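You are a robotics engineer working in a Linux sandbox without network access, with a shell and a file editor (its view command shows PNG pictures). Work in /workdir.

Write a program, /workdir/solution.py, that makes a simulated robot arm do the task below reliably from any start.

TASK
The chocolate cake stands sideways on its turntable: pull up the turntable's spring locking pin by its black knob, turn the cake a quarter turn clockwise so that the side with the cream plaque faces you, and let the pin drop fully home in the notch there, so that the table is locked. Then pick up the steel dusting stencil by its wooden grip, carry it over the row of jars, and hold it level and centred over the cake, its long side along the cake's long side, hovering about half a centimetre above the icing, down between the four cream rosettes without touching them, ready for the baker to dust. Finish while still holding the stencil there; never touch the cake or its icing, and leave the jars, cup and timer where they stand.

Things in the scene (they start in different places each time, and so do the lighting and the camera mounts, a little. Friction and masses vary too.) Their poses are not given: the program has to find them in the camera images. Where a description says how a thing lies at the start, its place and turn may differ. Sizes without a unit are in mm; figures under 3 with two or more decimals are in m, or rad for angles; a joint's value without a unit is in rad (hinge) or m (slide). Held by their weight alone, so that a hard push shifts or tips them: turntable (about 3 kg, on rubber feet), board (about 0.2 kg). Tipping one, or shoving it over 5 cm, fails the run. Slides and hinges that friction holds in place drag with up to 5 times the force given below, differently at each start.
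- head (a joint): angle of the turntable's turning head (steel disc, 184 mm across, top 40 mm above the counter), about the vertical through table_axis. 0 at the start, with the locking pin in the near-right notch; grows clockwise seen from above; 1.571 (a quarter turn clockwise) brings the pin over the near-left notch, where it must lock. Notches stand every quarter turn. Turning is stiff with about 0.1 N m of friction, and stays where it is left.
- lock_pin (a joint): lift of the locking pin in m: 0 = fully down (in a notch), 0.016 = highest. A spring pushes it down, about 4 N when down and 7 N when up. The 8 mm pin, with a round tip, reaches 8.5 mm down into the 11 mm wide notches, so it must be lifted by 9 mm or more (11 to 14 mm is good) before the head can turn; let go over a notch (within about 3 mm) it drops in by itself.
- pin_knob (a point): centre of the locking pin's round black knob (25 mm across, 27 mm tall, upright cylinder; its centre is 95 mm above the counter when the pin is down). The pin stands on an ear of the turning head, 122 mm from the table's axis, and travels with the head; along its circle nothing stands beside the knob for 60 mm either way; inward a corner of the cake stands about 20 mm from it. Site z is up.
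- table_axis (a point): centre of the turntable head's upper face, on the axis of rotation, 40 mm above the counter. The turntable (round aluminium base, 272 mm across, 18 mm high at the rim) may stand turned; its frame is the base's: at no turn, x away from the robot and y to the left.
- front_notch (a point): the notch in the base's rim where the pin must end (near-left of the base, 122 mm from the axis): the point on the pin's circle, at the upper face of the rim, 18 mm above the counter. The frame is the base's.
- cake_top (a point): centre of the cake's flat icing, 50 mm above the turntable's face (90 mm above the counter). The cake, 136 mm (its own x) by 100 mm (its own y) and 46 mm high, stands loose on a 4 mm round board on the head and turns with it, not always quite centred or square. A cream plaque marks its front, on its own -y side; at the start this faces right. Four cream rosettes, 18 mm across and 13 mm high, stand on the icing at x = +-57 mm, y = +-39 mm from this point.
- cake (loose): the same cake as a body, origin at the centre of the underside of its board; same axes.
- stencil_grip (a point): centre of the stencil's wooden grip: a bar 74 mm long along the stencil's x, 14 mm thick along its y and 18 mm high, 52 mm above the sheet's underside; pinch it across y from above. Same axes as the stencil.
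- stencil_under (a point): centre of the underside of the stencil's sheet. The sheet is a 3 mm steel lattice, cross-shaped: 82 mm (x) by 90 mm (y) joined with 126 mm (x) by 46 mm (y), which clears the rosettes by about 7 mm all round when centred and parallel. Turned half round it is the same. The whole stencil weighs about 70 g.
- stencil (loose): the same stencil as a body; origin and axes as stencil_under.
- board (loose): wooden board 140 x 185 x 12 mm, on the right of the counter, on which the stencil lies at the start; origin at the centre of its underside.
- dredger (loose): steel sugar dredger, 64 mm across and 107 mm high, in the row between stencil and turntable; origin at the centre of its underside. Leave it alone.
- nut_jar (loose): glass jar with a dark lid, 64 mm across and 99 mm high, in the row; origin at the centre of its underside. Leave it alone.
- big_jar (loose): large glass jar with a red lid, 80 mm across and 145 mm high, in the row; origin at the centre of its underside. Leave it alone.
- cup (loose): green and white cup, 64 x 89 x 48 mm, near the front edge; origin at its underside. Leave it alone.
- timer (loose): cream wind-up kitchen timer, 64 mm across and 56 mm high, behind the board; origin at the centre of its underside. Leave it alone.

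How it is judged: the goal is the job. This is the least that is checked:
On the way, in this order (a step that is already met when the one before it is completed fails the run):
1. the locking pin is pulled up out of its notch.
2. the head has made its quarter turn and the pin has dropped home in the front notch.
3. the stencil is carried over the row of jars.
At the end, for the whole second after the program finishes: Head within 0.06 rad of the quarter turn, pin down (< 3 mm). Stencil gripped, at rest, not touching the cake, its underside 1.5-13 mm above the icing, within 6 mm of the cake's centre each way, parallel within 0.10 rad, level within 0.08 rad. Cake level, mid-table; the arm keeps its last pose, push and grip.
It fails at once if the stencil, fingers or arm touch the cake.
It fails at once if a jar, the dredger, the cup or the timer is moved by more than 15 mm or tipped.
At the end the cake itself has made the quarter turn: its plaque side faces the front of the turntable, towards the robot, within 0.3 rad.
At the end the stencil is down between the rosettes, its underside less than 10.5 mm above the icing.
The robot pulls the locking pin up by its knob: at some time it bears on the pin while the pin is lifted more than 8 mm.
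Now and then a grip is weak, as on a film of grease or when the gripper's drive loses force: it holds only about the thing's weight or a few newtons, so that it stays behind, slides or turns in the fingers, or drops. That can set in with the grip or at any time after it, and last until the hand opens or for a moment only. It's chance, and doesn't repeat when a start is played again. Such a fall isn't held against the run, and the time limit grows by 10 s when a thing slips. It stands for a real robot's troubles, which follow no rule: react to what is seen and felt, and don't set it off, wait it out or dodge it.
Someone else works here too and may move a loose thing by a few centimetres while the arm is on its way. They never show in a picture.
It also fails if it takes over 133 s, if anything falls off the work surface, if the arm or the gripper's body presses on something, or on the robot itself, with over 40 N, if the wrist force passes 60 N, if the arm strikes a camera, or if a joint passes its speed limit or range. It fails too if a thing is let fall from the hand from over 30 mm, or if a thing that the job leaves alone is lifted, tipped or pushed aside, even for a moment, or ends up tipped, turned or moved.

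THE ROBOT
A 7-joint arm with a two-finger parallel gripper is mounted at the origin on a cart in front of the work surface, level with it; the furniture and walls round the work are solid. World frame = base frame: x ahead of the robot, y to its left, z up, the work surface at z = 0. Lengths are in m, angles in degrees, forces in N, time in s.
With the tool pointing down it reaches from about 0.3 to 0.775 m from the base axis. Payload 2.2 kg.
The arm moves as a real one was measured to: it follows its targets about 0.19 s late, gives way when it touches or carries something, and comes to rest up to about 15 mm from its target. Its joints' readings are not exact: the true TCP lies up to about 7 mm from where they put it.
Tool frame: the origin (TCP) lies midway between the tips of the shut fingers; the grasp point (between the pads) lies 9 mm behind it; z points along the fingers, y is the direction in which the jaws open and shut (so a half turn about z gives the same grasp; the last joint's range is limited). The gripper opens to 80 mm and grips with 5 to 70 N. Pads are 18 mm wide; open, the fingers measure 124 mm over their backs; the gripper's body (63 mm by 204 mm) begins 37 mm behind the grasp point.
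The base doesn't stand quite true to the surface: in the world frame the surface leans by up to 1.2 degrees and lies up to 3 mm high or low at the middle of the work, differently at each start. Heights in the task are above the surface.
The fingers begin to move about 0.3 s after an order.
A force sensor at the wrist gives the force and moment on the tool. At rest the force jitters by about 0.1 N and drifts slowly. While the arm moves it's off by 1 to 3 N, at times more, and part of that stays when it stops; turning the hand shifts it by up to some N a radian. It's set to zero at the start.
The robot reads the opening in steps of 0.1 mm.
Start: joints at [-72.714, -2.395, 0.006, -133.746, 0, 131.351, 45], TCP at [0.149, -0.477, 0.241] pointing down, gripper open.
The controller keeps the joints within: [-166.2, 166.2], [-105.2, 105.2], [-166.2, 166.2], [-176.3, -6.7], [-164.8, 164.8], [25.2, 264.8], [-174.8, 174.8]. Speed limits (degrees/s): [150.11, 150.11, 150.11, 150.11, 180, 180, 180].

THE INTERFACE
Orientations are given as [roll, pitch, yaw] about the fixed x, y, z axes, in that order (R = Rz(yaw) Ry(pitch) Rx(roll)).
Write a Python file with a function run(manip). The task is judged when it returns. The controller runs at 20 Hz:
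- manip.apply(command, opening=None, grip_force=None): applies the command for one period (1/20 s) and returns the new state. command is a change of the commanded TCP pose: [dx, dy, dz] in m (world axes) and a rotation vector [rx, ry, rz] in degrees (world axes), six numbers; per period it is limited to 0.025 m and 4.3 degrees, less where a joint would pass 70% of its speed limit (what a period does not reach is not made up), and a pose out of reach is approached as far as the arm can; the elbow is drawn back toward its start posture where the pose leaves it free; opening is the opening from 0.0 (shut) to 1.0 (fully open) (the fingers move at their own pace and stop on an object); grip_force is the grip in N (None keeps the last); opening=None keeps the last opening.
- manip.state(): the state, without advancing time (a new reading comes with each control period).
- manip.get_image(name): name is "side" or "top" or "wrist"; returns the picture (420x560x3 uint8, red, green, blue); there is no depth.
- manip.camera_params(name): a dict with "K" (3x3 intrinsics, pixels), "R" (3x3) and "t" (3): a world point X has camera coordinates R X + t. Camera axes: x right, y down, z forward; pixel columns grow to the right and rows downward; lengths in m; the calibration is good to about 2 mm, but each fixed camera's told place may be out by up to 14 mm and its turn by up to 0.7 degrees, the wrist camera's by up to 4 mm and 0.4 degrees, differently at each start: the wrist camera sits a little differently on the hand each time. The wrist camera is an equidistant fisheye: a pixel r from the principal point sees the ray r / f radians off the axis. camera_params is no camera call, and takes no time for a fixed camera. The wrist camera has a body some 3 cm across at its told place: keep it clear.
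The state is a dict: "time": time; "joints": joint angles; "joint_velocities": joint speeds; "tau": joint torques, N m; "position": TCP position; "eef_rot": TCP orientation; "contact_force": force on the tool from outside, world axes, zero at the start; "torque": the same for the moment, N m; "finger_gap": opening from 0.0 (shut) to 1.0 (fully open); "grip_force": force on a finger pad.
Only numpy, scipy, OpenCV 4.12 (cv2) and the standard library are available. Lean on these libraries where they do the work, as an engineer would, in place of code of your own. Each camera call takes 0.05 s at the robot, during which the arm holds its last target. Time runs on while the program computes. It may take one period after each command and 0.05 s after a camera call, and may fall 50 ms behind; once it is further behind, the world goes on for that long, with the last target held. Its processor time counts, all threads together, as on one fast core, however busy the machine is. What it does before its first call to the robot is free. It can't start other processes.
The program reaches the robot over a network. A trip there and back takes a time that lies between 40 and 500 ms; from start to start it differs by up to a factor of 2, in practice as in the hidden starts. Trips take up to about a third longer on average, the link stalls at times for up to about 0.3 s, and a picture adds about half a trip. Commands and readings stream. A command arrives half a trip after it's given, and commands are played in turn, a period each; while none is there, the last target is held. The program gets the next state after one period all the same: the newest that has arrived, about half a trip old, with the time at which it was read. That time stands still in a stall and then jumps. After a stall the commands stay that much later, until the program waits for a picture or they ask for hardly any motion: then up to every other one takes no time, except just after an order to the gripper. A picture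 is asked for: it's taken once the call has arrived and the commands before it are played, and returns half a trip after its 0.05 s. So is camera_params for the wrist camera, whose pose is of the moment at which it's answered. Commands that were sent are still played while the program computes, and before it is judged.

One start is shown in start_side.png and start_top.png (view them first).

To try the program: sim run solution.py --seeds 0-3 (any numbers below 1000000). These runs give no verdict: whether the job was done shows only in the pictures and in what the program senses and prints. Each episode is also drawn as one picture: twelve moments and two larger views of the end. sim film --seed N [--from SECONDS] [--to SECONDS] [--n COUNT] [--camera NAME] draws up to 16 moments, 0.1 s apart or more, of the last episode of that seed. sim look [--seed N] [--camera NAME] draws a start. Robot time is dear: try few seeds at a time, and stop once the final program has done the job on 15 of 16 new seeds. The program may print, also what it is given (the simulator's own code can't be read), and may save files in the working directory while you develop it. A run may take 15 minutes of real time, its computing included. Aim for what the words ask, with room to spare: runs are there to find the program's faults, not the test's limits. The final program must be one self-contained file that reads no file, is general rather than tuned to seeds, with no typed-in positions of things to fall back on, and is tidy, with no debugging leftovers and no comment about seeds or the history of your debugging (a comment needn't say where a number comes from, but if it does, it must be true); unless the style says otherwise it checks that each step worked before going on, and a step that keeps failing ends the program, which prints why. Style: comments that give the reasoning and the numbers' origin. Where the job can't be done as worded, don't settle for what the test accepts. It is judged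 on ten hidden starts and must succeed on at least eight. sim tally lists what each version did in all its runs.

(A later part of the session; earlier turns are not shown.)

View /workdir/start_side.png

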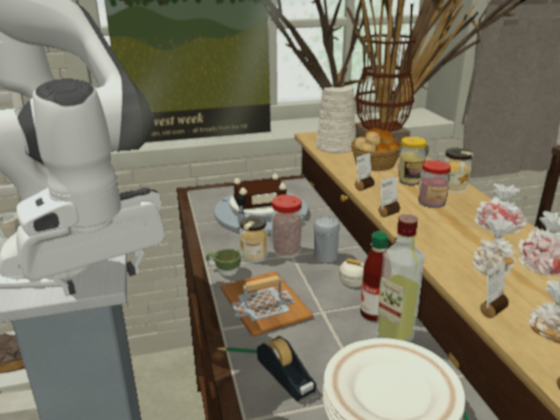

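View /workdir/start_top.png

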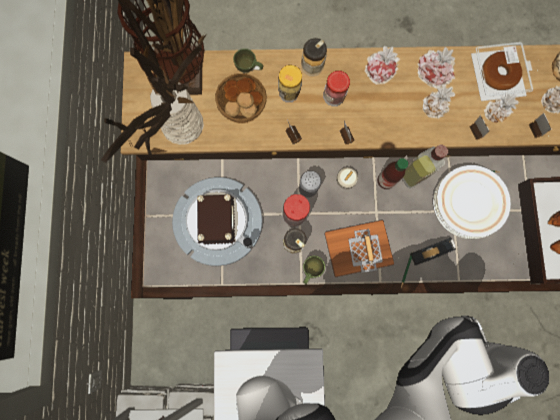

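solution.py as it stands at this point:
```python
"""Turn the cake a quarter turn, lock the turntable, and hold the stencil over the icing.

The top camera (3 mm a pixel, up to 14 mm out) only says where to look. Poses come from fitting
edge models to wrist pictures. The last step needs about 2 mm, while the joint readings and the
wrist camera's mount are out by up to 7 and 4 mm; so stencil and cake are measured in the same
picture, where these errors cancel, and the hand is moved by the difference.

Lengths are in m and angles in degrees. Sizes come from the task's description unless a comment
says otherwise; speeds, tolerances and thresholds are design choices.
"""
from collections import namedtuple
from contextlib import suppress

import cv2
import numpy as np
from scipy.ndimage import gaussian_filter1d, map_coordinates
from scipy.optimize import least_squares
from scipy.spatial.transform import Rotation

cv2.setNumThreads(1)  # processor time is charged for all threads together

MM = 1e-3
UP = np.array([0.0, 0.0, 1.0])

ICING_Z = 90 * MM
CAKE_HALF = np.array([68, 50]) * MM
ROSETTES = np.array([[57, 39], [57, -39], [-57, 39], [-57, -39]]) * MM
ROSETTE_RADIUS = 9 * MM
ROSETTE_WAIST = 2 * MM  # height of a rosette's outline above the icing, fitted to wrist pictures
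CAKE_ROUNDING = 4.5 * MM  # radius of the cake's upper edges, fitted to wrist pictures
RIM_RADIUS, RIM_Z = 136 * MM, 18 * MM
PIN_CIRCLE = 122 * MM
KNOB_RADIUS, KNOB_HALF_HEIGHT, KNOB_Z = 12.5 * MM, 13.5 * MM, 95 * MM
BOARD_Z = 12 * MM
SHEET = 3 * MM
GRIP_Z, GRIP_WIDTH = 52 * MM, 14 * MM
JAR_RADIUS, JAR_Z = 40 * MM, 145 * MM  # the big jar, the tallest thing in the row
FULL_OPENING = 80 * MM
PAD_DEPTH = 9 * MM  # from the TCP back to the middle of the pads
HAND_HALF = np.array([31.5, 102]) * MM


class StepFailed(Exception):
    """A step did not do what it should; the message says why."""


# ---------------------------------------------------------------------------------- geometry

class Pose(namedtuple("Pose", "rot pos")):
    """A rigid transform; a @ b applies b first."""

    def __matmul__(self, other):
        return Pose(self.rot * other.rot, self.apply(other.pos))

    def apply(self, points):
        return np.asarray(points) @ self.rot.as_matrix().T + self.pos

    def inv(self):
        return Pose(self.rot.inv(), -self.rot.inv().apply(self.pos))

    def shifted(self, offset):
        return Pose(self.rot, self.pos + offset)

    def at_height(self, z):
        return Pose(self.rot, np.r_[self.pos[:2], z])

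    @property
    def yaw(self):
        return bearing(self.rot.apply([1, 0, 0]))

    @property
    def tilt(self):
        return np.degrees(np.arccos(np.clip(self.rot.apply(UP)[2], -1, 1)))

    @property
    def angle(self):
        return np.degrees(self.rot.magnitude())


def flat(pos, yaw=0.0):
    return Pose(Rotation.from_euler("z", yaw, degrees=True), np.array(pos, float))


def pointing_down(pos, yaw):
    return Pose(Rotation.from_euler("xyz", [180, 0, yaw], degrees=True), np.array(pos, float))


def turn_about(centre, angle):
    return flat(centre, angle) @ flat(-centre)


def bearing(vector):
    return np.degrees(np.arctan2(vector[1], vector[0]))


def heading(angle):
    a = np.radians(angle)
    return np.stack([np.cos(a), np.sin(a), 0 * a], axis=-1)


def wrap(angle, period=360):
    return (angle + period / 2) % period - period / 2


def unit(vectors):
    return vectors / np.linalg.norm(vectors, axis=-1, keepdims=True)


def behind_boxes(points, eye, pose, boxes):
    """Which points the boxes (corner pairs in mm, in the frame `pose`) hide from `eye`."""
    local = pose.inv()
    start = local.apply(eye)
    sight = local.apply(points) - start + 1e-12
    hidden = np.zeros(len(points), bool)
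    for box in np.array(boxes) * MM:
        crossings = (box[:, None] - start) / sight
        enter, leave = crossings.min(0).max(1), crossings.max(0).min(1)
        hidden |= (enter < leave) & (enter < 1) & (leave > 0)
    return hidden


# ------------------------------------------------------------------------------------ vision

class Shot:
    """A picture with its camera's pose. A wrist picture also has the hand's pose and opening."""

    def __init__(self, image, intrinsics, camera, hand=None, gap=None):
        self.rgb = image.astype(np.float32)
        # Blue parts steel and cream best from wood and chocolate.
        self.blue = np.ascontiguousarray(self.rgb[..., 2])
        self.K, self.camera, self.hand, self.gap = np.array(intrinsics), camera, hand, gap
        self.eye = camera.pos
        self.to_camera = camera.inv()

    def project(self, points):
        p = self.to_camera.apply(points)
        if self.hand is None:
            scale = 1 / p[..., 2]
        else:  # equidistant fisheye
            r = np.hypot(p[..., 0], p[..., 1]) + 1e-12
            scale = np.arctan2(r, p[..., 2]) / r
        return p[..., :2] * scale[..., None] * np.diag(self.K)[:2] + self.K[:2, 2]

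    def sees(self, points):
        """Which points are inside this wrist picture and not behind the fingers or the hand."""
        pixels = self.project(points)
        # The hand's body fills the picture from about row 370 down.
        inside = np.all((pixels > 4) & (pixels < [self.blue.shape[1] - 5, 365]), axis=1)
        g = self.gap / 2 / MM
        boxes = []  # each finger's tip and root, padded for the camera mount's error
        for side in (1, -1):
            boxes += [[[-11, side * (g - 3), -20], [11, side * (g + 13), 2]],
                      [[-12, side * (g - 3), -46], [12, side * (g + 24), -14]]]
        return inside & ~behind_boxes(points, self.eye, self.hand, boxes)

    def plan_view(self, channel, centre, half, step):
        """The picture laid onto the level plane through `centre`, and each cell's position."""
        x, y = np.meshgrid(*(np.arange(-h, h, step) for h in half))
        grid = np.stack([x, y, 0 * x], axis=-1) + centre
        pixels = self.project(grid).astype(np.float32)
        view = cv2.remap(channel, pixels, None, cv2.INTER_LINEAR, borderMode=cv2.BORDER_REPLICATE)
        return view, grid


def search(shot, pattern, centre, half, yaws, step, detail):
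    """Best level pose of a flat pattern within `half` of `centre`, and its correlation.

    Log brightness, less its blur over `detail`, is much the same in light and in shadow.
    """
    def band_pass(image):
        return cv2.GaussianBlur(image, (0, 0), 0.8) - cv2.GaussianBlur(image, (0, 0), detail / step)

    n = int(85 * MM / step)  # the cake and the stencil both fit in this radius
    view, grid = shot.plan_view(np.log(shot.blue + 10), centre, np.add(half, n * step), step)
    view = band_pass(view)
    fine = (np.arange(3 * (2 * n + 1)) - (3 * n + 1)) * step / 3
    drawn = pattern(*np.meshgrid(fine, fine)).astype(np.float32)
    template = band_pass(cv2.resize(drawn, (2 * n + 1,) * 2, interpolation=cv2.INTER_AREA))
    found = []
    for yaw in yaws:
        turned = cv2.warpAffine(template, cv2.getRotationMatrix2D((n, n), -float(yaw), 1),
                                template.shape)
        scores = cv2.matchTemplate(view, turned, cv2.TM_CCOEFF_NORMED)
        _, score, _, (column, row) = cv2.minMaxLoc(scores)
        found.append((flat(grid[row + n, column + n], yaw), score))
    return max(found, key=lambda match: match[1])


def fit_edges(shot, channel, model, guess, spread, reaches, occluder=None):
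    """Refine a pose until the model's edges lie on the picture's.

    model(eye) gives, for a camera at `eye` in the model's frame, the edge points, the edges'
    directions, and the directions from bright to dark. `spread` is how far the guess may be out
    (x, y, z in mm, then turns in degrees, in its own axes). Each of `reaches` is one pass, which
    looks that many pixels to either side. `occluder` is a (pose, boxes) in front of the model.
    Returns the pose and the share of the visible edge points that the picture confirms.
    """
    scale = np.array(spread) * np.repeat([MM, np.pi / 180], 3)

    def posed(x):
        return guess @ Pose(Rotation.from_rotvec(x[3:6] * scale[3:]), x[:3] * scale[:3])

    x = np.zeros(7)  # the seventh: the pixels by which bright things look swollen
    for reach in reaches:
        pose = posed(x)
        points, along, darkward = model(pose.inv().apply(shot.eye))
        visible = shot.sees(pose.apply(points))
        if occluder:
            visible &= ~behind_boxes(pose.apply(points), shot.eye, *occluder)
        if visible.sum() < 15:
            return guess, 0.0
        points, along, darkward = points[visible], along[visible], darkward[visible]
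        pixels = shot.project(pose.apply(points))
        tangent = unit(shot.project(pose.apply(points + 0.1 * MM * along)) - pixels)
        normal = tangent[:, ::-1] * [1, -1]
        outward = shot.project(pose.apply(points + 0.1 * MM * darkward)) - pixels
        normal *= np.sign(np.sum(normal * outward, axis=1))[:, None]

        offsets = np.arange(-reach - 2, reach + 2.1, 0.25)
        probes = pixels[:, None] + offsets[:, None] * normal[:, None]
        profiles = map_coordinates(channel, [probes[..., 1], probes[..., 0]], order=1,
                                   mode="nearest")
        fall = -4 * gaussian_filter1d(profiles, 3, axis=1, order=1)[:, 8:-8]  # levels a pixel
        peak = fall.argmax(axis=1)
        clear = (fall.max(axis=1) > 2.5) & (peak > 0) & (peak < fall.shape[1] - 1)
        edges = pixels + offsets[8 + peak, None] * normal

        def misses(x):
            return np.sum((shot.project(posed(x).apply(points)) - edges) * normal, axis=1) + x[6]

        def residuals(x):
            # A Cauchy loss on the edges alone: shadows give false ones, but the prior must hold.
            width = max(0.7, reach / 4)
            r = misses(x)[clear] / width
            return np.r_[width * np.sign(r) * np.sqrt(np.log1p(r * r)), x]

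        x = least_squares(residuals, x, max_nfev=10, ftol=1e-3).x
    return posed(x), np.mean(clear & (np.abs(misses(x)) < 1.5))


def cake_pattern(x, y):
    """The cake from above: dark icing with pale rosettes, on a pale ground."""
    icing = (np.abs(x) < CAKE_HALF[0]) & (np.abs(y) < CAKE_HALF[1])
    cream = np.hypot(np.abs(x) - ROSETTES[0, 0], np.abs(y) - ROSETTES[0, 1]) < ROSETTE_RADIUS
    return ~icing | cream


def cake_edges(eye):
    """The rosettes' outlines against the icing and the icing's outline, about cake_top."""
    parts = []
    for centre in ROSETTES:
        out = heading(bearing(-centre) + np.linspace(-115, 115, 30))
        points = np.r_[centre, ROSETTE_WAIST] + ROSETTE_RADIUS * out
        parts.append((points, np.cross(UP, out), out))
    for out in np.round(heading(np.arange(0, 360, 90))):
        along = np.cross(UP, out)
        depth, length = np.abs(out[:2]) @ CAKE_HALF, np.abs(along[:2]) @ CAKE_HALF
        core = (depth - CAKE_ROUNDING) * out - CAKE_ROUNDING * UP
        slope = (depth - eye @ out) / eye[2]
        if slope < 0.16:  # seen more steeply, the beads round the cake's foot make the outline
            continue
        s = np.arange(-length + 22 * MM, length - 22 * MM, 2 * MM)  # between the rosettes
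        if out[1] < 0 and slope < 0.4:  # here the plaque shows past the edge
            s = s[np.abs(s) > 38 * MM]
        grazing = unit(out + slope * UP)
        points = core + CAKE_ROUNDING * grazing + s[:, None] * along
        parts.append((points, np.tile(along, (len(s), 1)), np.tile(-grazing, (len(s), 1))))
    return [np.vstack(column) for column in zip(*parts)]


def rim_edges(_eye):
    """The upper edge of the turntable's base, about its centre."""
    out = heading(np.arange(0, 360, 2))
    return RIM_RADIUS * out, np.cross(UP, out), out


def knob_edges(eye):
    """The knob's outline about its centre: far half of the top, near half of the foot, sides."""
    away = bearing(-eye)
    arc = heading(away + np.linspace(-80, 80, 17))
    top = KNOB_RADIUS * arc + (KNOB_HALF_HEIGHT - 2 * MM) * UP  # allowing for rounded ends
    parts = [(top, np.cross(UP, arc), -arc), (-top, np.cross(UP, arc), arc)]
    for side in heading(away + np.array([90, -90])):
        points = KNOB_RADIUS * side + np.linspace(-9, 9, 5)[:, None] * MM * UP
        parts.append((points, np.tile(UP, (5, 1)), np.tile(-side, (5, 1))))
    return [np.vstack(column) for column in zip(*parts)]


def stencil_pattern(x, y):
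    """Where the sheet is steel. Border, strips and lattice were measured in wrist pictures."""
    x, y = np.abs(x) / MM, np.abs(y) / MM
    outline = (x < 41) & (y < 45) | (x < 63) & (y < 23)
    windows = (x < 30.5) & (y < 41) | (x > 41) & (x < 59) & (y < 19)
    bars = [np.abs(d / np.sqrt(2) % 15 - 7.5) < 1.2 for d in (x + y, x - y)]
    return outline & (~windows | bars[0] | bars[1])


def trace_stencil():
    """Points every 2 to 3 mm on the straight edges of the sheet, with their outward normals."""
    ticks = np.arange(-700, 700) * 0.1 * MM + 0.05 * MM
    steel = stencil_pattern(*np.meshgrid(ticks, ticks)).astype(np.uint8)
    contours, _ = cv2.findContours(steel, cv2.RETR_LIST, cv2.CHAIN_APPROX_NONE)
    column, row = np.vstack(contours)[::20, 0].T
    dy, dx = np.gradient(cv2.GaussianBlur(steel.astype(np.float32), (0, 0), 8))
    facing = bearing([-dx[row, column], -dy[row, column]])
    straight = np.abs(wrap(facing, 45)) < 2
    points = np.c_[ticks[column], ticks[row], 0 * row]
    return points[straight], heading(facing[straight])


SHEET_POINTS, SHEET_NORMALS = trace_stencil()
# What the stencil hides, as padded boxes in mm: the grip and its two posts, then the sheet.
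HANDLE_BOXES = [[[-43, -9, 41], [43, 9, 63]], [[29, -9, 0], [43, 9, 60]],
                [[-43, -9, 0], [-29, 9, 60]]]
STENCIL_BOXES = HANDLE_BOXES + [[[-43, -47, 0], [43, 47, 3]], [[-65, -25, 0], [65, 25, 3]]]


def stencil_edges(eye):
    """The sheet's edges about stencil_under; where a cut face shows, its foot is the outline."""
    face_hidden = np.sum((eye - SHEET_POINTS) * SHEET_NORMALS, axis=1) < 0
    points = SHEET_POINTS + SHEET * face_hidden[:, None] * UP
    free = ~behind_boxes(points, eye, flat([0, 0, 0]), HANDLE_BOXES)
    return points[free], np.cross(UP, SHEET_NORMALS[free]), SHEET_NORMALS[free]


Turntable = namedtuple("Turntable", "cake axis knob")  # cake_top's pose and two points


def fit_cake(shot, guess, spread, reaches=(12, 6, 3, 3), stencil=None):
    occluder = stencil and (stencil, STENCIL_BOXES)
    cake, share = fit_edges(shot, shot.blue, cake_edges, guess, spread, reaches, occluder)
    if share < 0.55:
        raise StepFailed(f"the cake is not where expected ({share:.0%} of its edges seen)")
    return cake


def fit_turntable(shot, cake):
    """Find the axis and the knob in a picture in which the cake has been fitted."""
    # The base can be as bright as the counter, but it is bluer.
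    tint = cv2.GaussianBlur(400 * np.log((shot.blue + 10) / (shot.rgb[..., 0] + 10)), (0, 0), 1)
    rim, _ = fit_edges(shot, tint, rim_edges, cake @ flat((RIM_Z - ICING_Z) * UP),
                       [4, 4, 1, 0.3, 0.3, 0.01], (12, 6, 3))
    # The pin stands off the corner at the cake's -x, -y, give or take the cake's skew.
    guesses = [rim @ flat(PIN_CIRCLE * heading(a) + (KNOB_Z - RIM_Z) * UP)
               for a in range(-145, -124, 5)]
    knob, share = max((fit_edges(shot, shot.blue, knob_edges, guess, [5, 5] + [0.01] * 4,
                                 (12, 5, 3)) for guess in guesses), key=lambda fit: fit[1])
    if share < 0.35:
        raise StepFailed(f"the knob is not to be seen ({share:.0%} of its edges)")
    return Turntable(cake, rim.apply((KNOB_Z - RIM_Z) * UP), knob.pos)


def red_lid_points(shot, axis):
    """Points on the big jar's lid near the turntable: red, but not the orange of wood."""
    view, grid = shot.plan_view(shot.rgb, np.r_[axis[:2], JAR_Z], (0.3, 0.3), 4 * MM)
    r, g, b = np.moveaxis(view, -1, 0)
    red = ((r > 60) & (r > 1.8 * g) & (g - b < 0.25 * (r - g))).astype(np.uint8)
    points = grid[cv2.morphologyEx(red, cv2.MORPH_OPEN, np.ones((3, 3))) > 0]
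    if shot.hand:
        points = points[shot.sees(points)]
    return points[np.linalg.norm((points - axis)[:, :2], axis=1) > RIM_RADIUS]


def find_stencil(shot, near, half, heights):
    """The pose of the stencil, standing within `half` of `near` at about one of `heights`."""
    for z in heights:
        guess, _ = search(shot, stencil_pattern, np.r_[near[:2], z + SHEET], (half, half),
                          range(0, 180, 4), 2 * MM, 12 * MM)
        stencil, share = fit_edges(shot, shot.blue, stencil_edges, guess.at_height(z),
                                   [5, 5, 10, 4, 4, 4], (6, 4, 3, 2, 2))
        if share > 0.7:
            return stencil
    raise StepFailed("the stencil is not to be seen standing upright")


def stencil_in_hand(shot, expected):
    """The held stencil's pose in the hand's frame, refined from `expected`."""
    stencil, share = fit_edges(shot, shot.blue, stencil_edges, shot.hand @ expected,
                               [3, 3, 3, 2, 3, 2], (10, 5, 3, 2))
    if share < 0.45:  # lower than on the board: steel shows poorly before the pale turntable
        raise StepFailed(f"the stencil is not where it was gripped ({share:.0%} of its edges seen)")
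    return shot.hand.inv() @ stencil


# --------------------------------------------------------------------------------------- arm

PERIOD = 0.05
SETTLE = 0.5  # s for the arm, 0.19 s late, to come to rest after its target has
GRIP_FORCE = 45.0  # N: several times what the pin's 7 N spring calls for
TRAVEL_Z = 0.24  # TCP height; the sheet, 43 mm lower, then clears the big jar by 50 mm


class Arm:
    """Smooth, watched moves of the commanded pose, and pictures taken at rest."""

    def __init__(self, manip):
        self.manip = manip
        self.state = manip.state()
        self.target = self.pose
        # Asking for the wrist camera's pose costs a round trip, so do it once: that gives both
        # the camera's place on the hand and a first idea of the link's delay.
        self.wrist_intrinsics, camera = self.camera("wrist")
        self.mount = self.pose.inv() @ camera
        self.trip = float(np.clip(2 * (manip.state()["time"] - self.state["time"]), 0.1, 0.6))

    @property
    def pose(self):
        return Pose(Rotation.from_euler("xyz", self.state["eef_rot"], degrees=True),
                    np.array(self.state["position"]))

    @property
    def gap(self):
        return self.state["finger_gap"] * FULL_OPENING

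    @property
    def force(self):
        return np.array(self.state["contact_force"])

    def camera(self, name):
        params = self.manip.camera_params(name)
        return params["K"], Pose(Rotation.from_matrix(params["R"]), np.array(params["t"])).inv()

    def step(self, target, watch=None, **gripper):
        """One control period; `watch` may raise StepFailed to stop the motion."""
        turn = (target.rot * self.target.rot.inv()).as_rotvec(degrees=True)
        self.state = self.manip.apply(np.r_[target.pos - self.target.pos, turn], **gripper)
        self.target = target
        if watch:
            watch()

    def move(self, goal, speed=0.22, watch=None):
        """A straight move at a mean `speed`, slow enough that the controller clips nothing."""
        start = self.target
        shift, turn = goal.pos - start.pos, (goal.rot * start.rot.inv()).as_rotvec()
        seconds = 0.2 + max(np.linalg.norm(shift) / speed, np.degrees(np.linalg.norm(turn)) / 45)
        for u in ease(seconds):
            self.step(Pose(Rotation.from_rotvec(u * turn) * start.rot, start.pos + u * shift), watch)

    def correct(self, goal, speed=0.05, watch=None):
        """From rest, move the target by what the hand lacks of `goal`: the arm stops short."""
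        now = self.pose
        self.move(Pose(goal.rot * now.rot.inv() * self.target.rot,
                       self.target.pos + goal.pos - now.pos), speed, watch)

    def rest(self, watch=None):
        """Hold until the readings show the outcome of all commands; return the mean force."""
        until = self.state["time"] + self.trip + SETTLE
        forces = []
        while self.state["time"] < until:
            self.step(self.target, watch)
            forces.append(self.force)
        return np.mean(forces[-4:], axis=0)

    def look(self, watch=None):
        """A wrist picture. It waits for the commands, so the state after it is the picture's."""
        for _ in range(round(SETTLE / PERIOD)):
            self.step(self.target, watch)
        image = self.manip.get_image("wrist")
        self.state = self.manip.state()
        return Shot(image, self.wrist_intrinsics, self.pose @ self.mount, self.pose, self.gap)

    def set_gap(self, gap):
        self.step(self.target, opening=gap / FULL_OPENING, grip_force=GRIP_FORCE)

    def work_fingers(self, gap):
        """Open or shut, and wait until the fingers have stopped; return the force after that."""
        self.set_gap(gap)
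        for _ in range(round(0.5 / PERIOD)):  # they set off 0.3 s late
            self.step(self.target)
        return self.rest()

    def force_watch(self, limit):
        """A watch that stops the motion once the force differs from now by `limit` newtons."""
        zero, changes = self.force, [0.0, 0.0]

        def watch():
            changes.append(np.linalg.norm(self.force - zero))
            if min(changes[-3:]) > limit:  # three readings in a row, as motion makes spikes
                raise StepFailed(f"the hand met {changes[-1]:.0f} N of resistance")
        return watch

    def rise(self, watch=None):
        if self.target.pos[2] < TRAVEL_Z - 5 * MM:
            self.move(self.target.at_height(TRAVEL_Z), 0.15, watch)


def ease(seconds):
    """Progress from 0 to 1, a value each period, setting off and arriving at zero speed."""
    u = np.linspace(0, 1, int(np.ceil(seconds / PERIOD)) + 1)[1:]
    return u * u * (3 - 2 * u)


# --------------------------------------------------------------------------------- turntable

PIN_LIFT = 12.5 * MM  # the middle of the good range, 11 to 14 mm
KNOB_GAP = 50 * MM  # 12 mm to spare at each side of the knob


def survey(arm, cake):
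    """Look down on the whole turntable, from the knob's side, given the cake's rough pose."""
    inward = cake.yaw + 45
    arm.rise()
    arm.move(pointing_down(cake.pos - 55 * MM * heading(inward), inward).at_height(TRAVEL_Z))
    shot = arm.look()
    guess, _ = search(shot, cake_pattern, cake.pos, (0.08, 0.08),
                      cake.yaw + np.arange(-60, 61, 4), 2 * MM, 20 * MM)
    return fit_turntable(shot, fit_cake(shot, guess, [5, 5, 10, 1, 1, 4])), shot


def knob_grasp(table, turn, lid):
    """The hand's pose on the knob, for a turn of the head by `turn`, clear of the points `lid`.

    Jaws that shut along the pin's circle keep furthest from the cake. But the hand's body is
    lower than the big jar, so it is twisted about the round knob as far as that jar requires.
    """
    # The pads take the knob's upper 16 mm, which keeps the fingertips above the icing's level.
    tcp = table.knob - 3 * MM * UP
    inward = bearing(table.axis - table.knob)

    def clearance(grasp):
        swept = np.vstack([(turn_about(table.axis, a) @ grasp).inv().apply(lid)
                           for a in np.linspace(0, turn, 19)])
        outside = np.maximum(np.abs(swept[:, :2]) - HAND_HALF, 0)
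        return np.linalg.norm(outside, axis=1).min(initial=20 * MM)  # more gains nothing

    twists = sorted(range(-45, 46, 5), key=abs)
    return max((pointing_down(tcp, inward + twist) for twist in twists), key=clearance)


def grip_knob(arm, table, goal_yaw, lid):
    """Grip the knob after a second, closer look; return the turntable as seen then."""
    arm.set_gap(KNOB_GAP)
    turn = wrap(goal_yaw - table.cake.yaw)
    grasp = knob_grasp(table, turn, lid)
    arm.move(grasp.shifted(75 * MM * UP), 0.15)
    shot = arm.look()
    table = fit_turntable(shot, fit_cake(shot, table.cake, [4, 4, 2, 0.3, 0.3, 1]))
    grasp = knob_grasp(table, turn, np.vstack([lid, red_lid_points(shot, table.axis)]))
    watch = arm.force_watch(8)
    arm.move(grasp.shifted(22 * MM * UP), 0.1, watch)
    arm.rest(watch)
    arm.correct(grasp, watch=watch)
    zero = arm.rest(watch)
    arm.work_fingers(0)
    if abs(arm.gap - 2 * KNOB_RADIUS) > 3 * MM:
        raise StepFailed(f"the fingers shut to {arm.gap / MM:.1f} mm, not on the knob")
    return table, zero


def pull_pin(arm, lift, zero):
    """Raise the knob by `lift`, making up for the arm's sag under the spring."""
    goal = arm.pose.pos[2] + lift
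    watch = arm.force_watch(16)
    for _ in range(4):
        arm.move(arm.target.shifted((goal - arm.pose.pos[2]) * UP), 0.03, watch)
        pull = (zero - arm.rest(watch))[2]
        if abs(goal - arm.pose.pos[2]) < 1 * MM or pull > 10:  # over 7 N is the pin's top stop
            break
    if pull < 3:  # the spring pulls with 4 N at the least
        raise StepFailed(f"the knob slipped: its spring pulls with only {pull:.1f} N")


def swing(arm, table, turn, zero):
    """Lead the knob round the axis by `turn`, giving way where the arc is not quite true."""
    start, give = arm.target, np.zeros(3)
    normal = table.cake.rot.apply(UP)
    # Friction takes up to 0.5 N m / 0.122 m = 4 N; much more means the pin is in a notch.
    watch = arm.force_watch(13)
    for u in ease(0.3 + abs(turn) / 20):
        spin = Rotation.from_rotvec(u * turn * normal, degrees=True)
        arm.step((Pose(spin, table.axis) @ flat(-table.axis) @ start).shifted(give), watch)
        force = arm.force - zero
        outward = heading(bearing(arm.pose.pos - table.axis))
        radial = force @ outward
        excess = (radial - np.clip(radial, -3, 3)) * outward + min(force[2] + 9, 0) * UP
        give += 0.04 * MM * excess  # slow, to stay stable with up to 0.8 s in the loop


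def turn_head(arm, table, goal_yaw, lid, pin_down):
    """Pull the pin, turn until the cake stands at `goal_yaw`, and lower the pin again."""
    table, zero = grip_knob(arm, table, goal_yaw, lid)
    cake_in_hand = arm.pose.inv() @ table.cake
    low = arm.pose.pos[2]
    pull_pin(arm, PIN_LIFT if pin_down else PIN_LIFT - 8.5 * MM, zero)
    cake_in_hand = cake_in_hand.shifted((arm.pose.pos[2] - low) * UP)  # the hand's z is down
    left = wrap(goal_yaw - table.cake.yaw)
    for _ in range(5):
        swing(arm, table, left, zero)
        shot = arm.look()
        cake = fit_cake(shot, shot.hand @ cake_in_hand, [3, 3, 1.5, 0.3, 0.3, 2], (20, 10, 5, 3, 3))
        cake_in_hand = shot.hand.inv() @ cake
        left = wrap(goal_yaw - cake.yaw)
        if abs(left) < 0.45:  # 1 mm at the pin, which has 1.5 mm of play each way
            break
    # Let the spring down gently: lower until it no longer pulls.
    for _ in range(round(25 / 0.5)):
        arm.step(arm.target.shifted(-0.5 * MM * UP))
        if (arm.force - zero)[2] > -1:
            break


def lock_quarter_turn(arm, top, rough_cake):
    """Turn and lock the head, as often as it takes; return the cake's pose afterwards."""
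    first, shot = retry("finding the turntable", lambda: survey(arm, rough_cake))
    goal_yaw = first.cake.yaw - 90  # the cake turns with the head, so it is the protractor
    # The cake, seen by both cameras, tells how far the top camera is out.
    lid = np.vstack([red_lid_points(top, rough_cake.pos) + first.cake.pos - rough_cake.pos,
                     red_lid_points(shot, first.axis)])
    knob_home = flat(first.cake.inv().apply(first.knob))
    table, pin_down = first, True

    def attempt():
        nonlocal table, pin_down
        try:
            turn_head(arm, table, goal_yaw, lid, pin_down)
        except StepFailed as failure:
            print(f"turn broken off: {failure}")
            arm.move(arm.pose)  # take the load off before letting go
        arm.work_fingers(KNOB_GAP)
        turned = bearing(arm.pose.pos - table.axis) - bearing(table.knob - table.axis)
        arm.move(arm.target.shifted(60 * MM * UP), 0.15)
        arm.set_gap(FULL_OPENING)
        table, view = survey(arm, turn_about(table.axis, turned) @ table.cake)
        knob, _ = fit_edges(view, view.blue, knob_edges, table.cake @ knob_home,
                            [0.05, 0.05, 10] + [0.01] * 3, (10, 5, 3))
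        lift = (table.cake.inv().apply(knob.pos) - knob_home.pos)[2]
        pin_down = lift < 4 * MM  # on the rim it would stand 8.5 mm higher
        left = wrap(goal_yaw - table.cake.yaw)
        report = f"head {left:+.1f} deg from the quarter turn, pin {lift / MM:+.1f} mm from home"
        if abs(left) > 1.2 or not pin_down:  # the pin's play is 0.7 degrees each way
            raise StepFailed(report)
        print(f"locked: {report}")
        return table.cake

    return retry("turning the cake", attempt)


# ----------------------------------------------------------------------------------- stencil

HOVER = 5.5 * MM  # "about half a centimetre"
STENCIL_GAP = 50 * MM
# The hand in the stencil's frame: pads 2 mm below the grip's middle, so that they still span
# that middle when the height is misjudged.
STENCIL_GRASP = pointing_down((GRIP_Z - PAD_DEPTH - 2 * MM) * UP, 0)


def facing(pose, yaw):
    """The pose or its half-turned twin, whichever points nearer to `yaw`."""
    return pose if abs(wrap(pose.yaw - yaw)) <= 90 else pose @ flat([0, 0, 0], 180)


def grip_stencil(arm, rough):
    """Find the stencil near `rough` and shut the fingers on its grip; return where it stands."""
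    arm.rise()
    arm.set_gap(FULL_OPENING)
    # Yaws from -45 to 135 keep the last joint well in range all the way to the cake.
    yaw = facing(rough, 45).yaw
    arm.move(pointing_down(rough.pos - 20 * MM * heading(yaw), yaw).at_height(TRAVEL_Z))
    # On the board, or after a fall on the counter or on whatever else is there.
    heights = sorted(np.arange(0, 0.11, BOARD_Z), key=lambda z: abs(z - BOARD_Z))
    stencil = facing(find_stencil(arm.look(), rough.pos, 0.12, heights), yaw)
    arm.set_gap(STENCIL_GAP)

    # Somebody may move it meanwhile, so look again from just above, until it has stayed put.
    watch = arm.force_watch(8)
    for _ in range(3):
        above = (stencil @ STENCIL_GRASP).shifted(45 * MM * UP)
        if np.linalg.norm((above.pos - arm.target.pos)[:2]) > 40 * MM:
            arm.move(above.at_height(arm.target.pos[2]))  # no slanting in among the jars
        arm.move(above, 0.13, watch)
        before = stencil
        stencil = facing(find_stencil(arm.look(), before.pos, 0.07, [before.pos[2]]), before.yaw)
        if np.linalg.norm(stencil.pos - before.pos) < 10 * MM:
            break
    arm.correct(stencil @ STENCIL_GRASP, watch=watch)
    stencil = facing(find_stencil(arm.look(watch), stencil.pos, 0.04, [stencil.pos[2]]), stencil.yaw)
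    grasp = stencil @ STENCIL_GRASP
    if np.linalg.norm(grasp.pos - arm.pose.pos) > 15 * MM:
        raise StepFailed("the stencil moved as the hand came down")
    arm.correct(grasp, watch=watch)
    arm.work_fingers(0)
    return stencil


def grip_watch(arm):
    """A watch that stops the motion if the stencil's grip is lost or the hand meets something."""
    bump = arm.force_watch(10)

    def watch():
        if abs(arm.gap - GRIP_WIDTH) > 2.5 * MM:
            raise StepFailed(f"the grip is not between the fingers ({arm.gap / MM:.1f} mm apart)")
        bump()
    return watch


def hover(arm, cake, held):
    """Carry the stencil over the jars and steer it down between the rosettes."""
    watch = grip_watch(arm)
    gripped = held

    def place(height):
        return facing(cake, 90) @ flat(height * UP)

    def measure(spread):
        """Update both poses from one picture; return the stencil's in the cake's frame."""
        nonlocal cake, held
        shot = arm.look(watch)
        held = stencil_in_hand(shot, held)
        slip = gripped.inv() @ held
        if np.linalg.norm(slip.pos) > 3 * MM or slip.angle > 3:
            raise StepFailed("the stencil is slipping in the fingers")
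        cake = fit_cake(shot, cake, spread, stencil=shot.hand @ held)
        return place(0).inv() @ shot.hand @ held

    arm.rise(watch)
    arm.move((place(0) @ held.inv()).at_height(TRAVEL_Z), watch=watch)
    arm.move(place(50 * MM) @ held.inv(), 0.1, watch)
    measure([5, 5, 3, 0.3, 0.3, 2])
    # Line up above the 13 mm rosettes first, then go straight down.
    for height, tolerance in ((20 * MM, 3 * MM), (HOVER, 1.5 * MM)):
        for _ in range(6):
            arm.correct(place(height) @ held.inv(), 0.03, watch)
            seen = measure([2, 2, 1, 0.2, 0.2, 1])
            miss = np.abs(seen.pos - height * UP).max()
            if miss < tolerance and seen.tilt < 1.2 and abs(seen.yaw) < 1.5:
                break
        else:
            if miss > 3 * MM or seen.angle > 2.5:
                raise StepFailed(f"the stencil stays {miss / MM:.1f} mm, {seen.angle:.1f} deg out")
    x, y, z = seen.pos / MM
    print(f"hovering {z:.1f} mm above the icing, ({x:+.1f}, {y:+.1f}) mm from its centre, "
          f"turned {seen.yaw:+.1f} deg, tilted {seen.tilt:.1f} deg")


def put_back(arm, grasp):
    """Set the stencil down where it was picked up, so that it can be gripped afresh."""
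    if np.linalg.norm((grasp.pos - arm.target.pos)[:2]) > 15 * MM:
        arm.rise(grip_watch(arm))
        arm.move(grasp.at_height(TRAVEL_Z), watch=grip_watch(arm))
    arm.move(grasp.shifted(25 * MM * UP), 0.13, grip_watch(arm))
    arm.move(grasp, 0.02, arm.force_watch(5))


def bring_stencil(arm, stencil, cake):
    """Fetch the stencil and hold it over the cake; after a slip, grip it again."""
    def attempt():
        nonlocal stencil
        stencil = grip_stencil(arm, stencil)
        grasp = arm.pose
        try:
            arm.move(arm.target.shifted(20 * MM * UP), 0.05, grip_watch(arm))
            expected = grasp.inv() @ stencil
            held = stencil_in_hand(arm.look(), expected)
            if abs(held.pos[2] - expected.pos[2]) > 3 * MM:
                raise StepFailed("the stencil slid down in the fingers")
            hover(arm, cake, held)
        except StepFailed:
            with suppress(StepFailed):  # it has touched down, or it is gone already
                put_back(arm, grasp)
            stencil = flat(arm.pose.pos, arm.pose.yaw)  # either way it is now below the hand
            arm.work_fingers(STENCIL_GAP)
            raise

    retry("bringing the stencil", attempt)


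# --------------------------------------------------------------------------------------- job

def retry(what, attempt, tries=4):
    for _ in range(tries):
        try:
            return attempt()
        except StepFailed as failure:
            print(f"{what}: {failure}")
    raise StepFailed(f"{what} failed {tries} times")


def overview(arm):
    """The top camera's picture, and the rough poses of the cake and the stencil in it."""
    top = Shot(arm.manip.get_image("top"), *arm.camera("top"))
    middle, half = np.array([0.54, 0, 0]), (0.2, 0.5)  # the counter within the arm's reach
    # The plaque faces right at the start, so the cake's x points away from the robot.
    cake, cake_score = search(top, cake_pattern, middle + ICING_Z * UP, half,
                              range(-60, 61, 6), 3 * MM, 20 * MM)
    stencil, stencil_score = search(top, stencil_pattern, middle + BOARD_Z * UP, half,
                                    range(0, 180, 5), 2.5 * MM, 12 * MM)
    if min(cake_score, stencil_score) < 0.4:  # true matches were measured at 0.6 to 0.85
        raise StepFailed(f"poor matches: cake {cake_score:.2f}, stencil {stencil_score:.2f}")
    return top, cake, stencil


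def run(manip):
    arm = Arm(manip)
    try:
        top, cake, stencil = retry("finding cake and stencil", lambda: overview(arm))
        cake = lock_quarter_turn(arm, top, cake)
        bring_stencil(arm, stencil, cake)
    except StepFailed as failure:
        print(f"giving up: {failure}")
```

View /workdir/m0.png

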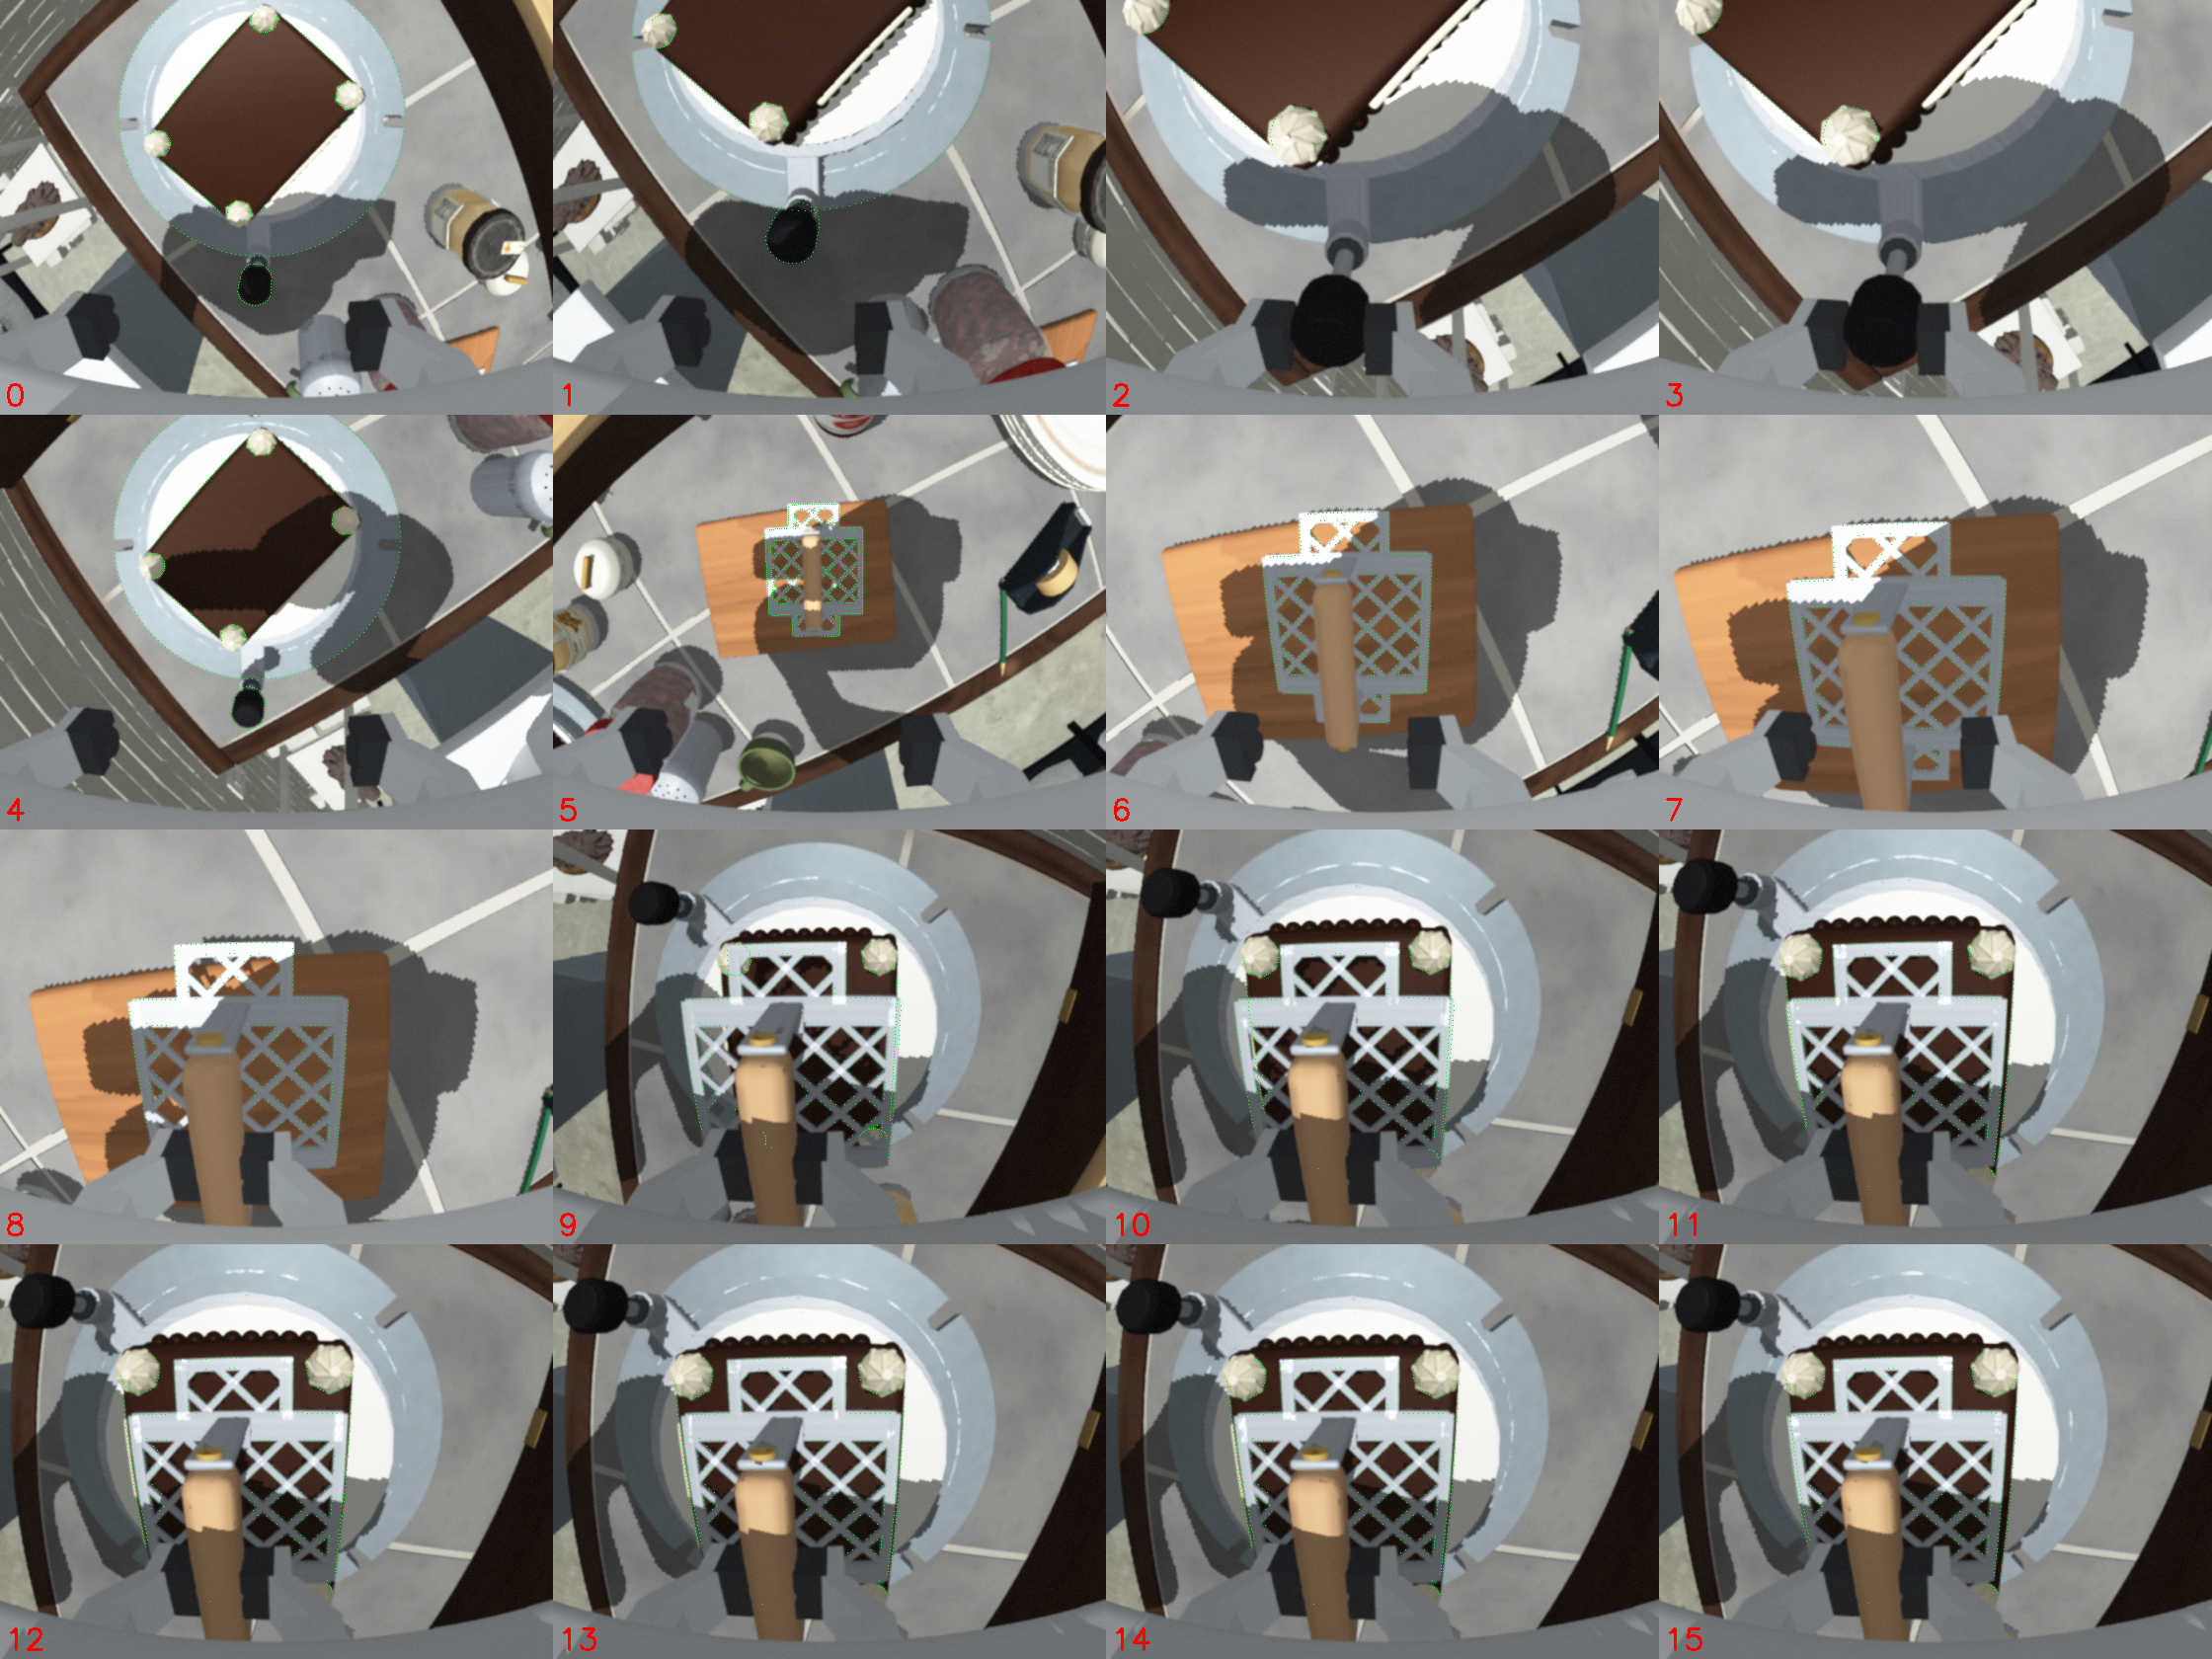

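```bash
cd /workdir; cat > ed.py <<'E'
def edit(pairs):
    s=open('solution.py').read()
    for p in pairs:
        if len(p)==2: assert s.count(p[0])==1,p[0];s=s.replace(*p)
        else: a=s.index(p[0]);b=s.index(p[1],a);s=s[:a]+p[2]+s[b:]
    open('solution.py','w').write(s)
E
python3 - <<'E'
from ed import edit
edit([
("SETTLE = 0.5 ","SETTLE = 0.65 "),
("    def correct(self","    def rest(",'''    def correct(self, wanted, descent, speed=0.05, watch=None):
        """From rest, make up for the hand's miss of `wanted` while going down by `descent`.

        Joint friction leaves the hand a few mm short and lets go in the next move, so a full
        correction would overshoot; 60 % of it is made.
        """
        now, gain = self.pose, 0.6
        self.move(Pose((wanted.rot * now.rot.inv()) ** gain * self.target.rot,
                       self.target.pos + gain * (wanted.pos - now.pos) - descent * UP),
                  speed, watch)

'''),
('''    arm.move(grasp.shifted(22 * MM * UP), 0.1, watch)
    arm.rest(watch)
    arm.correct(grasp, watch=watch)
''','''    above = grasp.shifted(22 * MM * UP)  # fingertips just over the knob
    arm.move(above, 0.1, watch)
    arm.rest(watch)
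    arm.correct(above, 22 * MM, watch=watch)
'''),
('''        arm.step((Pose(spin, table.axis) @ flat(-table.axis) @ start).shifted(give), watch)
''','''        # The hand was measured to rise 5 mm along the arc as joint friction lets go: ease off,
        # or the pin would meet its top stop and pull at the turntable.
        relief = -3.5 * MM * min(1, abs(u * turn) / 45) * UP
        on_arc = Pose(spin, table.axis) @ flat(-table.axis) @ start
        arm.step(on_arc.shifted(give + relief), watch)
'''),
("    low = arm.pose.pos[2]\n","    low, low_target = arm.pose.pos[2], arm.target.pos[2]\n    raised = 0 if pin_down else NOTCH_DEPTH\n"),
("PIN_LIFT if pin_down else PIN_LIFT - 8.5 * MM","PIN_LIFT - raised"),
("    # Let the spring down gently","\n\ndef lock_quarter",'''    # Lead the pin down gently; 2 mm further, as the arm stops short.
    arm.move(arm.target.at_height(low_target - raised - 2 * MM), 0.025)
'''),
("KNOB_GAP = 50","NOTCH_DEPTH = 8.5 * MM  # how much higher the pin stands on the rim than in a notch\nKNOB_GAP = 50"),
("lift < 4 * MM  # on the rim it would stand 8.5 mm higher","lift < NOTCH_DEPTH / 2"),
('HOVER = 5.5 * MM  # "about half a centimetre"','HOVER = 6 * MM  # "about half a centimetre", erring away from the icing'),
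("    arm.correct(stencil @ STENCIL_GRASP, watch=watch)\n","    arm.correct((stencil @ STENCIL_GRASP).shifted(45 * MM * UP), 45 * MM, watch=watch)\n"),
("    if np.linalg.norm(grasp.pos - arm.pose.pos) > 15","    arm.work_fingers(0)\n    return stencil",'''    miss = np.linalg.norm(grasp.pos - arm.pose.pos)
    if miss > 12 * MM:
        raise StepFailed("the stencil moved as the hand came down")
    if miss > 3 * MM:
        arm.correct(grasp, 0, watch=watch)
'''),
("    # Line up above the 13 mm","    x, y, z = seen",'''    # Line up above the 13 mm rosettes first, then go straight down. The limits are under half
    # of what the job allows; friction in the joints makes finer ones a matter of luck.
    for level, height in ((50 * MM, 20 * MM), (20 * MM, HOVER)):
        for _ in range(6):
            arm.correct(place(level) @ held.inv(), level - height, 0.03, watch)
            level = height
            seen = measure([2, 2, 1, 0.2, 0.2, 1])
            miss = np.abs(seen.pos - height * UP) / MM
            if np.all(miss < [2.2, 2.2, 1.5 if height == HOVER else 3]) and seen.angle < 1.6:
                break
        else:
            if miss.max() > 3.5 or seen.angle > 2.5:
                raise StepFailed(f"the stencil stays {miss.max():.1f} mm, {seen.angle:.1f} deg out")
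'''),
('''    if np.linalg.norm((grasp.pos - arm.target.pos)[:2]) > 15''',"\n\ndef bring_stencil",'''    def still_held():
        if arm.gap < 2 * MM:
            raise StepFailed("the hand is empty")

    with suppress(StepFailed):  # the stencil has touched down, or it is gone already
        if np.linalg.norm((grasp.pos - arm.target.pos)[:2]) > 15 * MM:
            arm.rise(still_held)
            arm.move(grasp.at_height(TRAVEL_Z), watch=still_held)
        arm.move(grasp.shifted(25 * MM * UP), 0.13, still_held)
        arm.move(grasp, 0.025, arm.force_watch(6))
'''),
("        grasp = arm.pose\n","        grasp, expected = arm.target, arm.pose.inv() @ stencil\n"),
("            expected = grasp.inv() @ stencil\n",""),
("shifted(20 * MM * UP), 0.05, grip_watch","shifted(25 * MM * UP), 0.05, grip_watch"),
('''            with suppress(StepFailed):  # it has touched down, or it is gone already
                put_back(arm, grasp)''','''            put_back(arm, grasp)'''),
])
E
cat solution.py tail.py > dbg.py; for s in 13 10 23 6; do sim run dbg.py --seeds $s; done
```

```text
seed 13: ran (64.61 s, 0.52 s of it while the program computed)
  peaks (forces smoothed over 0.04 s; joint_speed as a share of its limit): {'wrist_N': 15.74, 'joint_speed': 0.36}
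  printed:
    [35.2] locked: head +0.7 deg from the quarter turn, pin +0.2 mm from home
    [63.0] hovering 6.1 mm above the icing, (-1.0, +1.6) mm from its centre, turned +0.2 deg, tilted 0.1 deg
    [63.0] tag 22000 trip 0.4166
seed 13 drawn, picture: /workdir/pics/film_5_13.png
1 run
seed 10: ran (62.22 s, 0.57 s of it while the program computed)
  peaks (forces smoothed over 0.04 s; joint_speed as a share of its limit): {'wrist_N': 8.19, 'joint_speed': 0.42}
  printed:
    [36.3] locked: head +0.8 deg from the quarter turn, pin -0.8 mm from home
    [60.6] hovering 6.3 mm above the icing, (-0.9, -0.6) mm from its centre, turned +0.2 deg, tilted 0.1 deg
    [60.6] tag 03506 trip 0.5166
seed 10 drawn, picture: /workdir/pics/film_6_10.png
1 run
seed 23: ran (54.69 s, 0.78 s of it while the program computed)
  peaks (forces smoothed over 0.04 s; joint_speed as a share of its limit): {'wrist_N': 11.85, 'joint_speed': 0.3}
  printed:
    [31.3] locked: head +0.7 deg from the quarter turn, pin +1.4 mm from home
    [53.2] hovering 5.8 mm above the icing, (-0.4, -0.2) mm from its centre, turned +0.5 deg, tilted 0.6 deg
    [53.2] tag 87892 trip 0.3
seed 23 drawn, picture: /workdir/pics/film_7_23.png
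1 run
seed 6: ran (63.53 s, 0.82 s of it while the program computed)
  peaks (forces smoothed over 0.04 s; joint_speed as a share of its limit): {'wrist_N': 13.35, 'joint_speed': 0.33}
  printed:
    [35.5] locked: head +0.2 deg from the quarter turn, pin +1.0 mm from home
    [61.9] hovering 7.2 mm above the icing, (-1.1, +0.1) mm from its centre, turned +0.4 deg, tilted 0.1 deg
    [61.9] tag 82808 trip 0.4834
seed 6 drawn, picture: /workdir/pics/film_8_6.png
1 run
```

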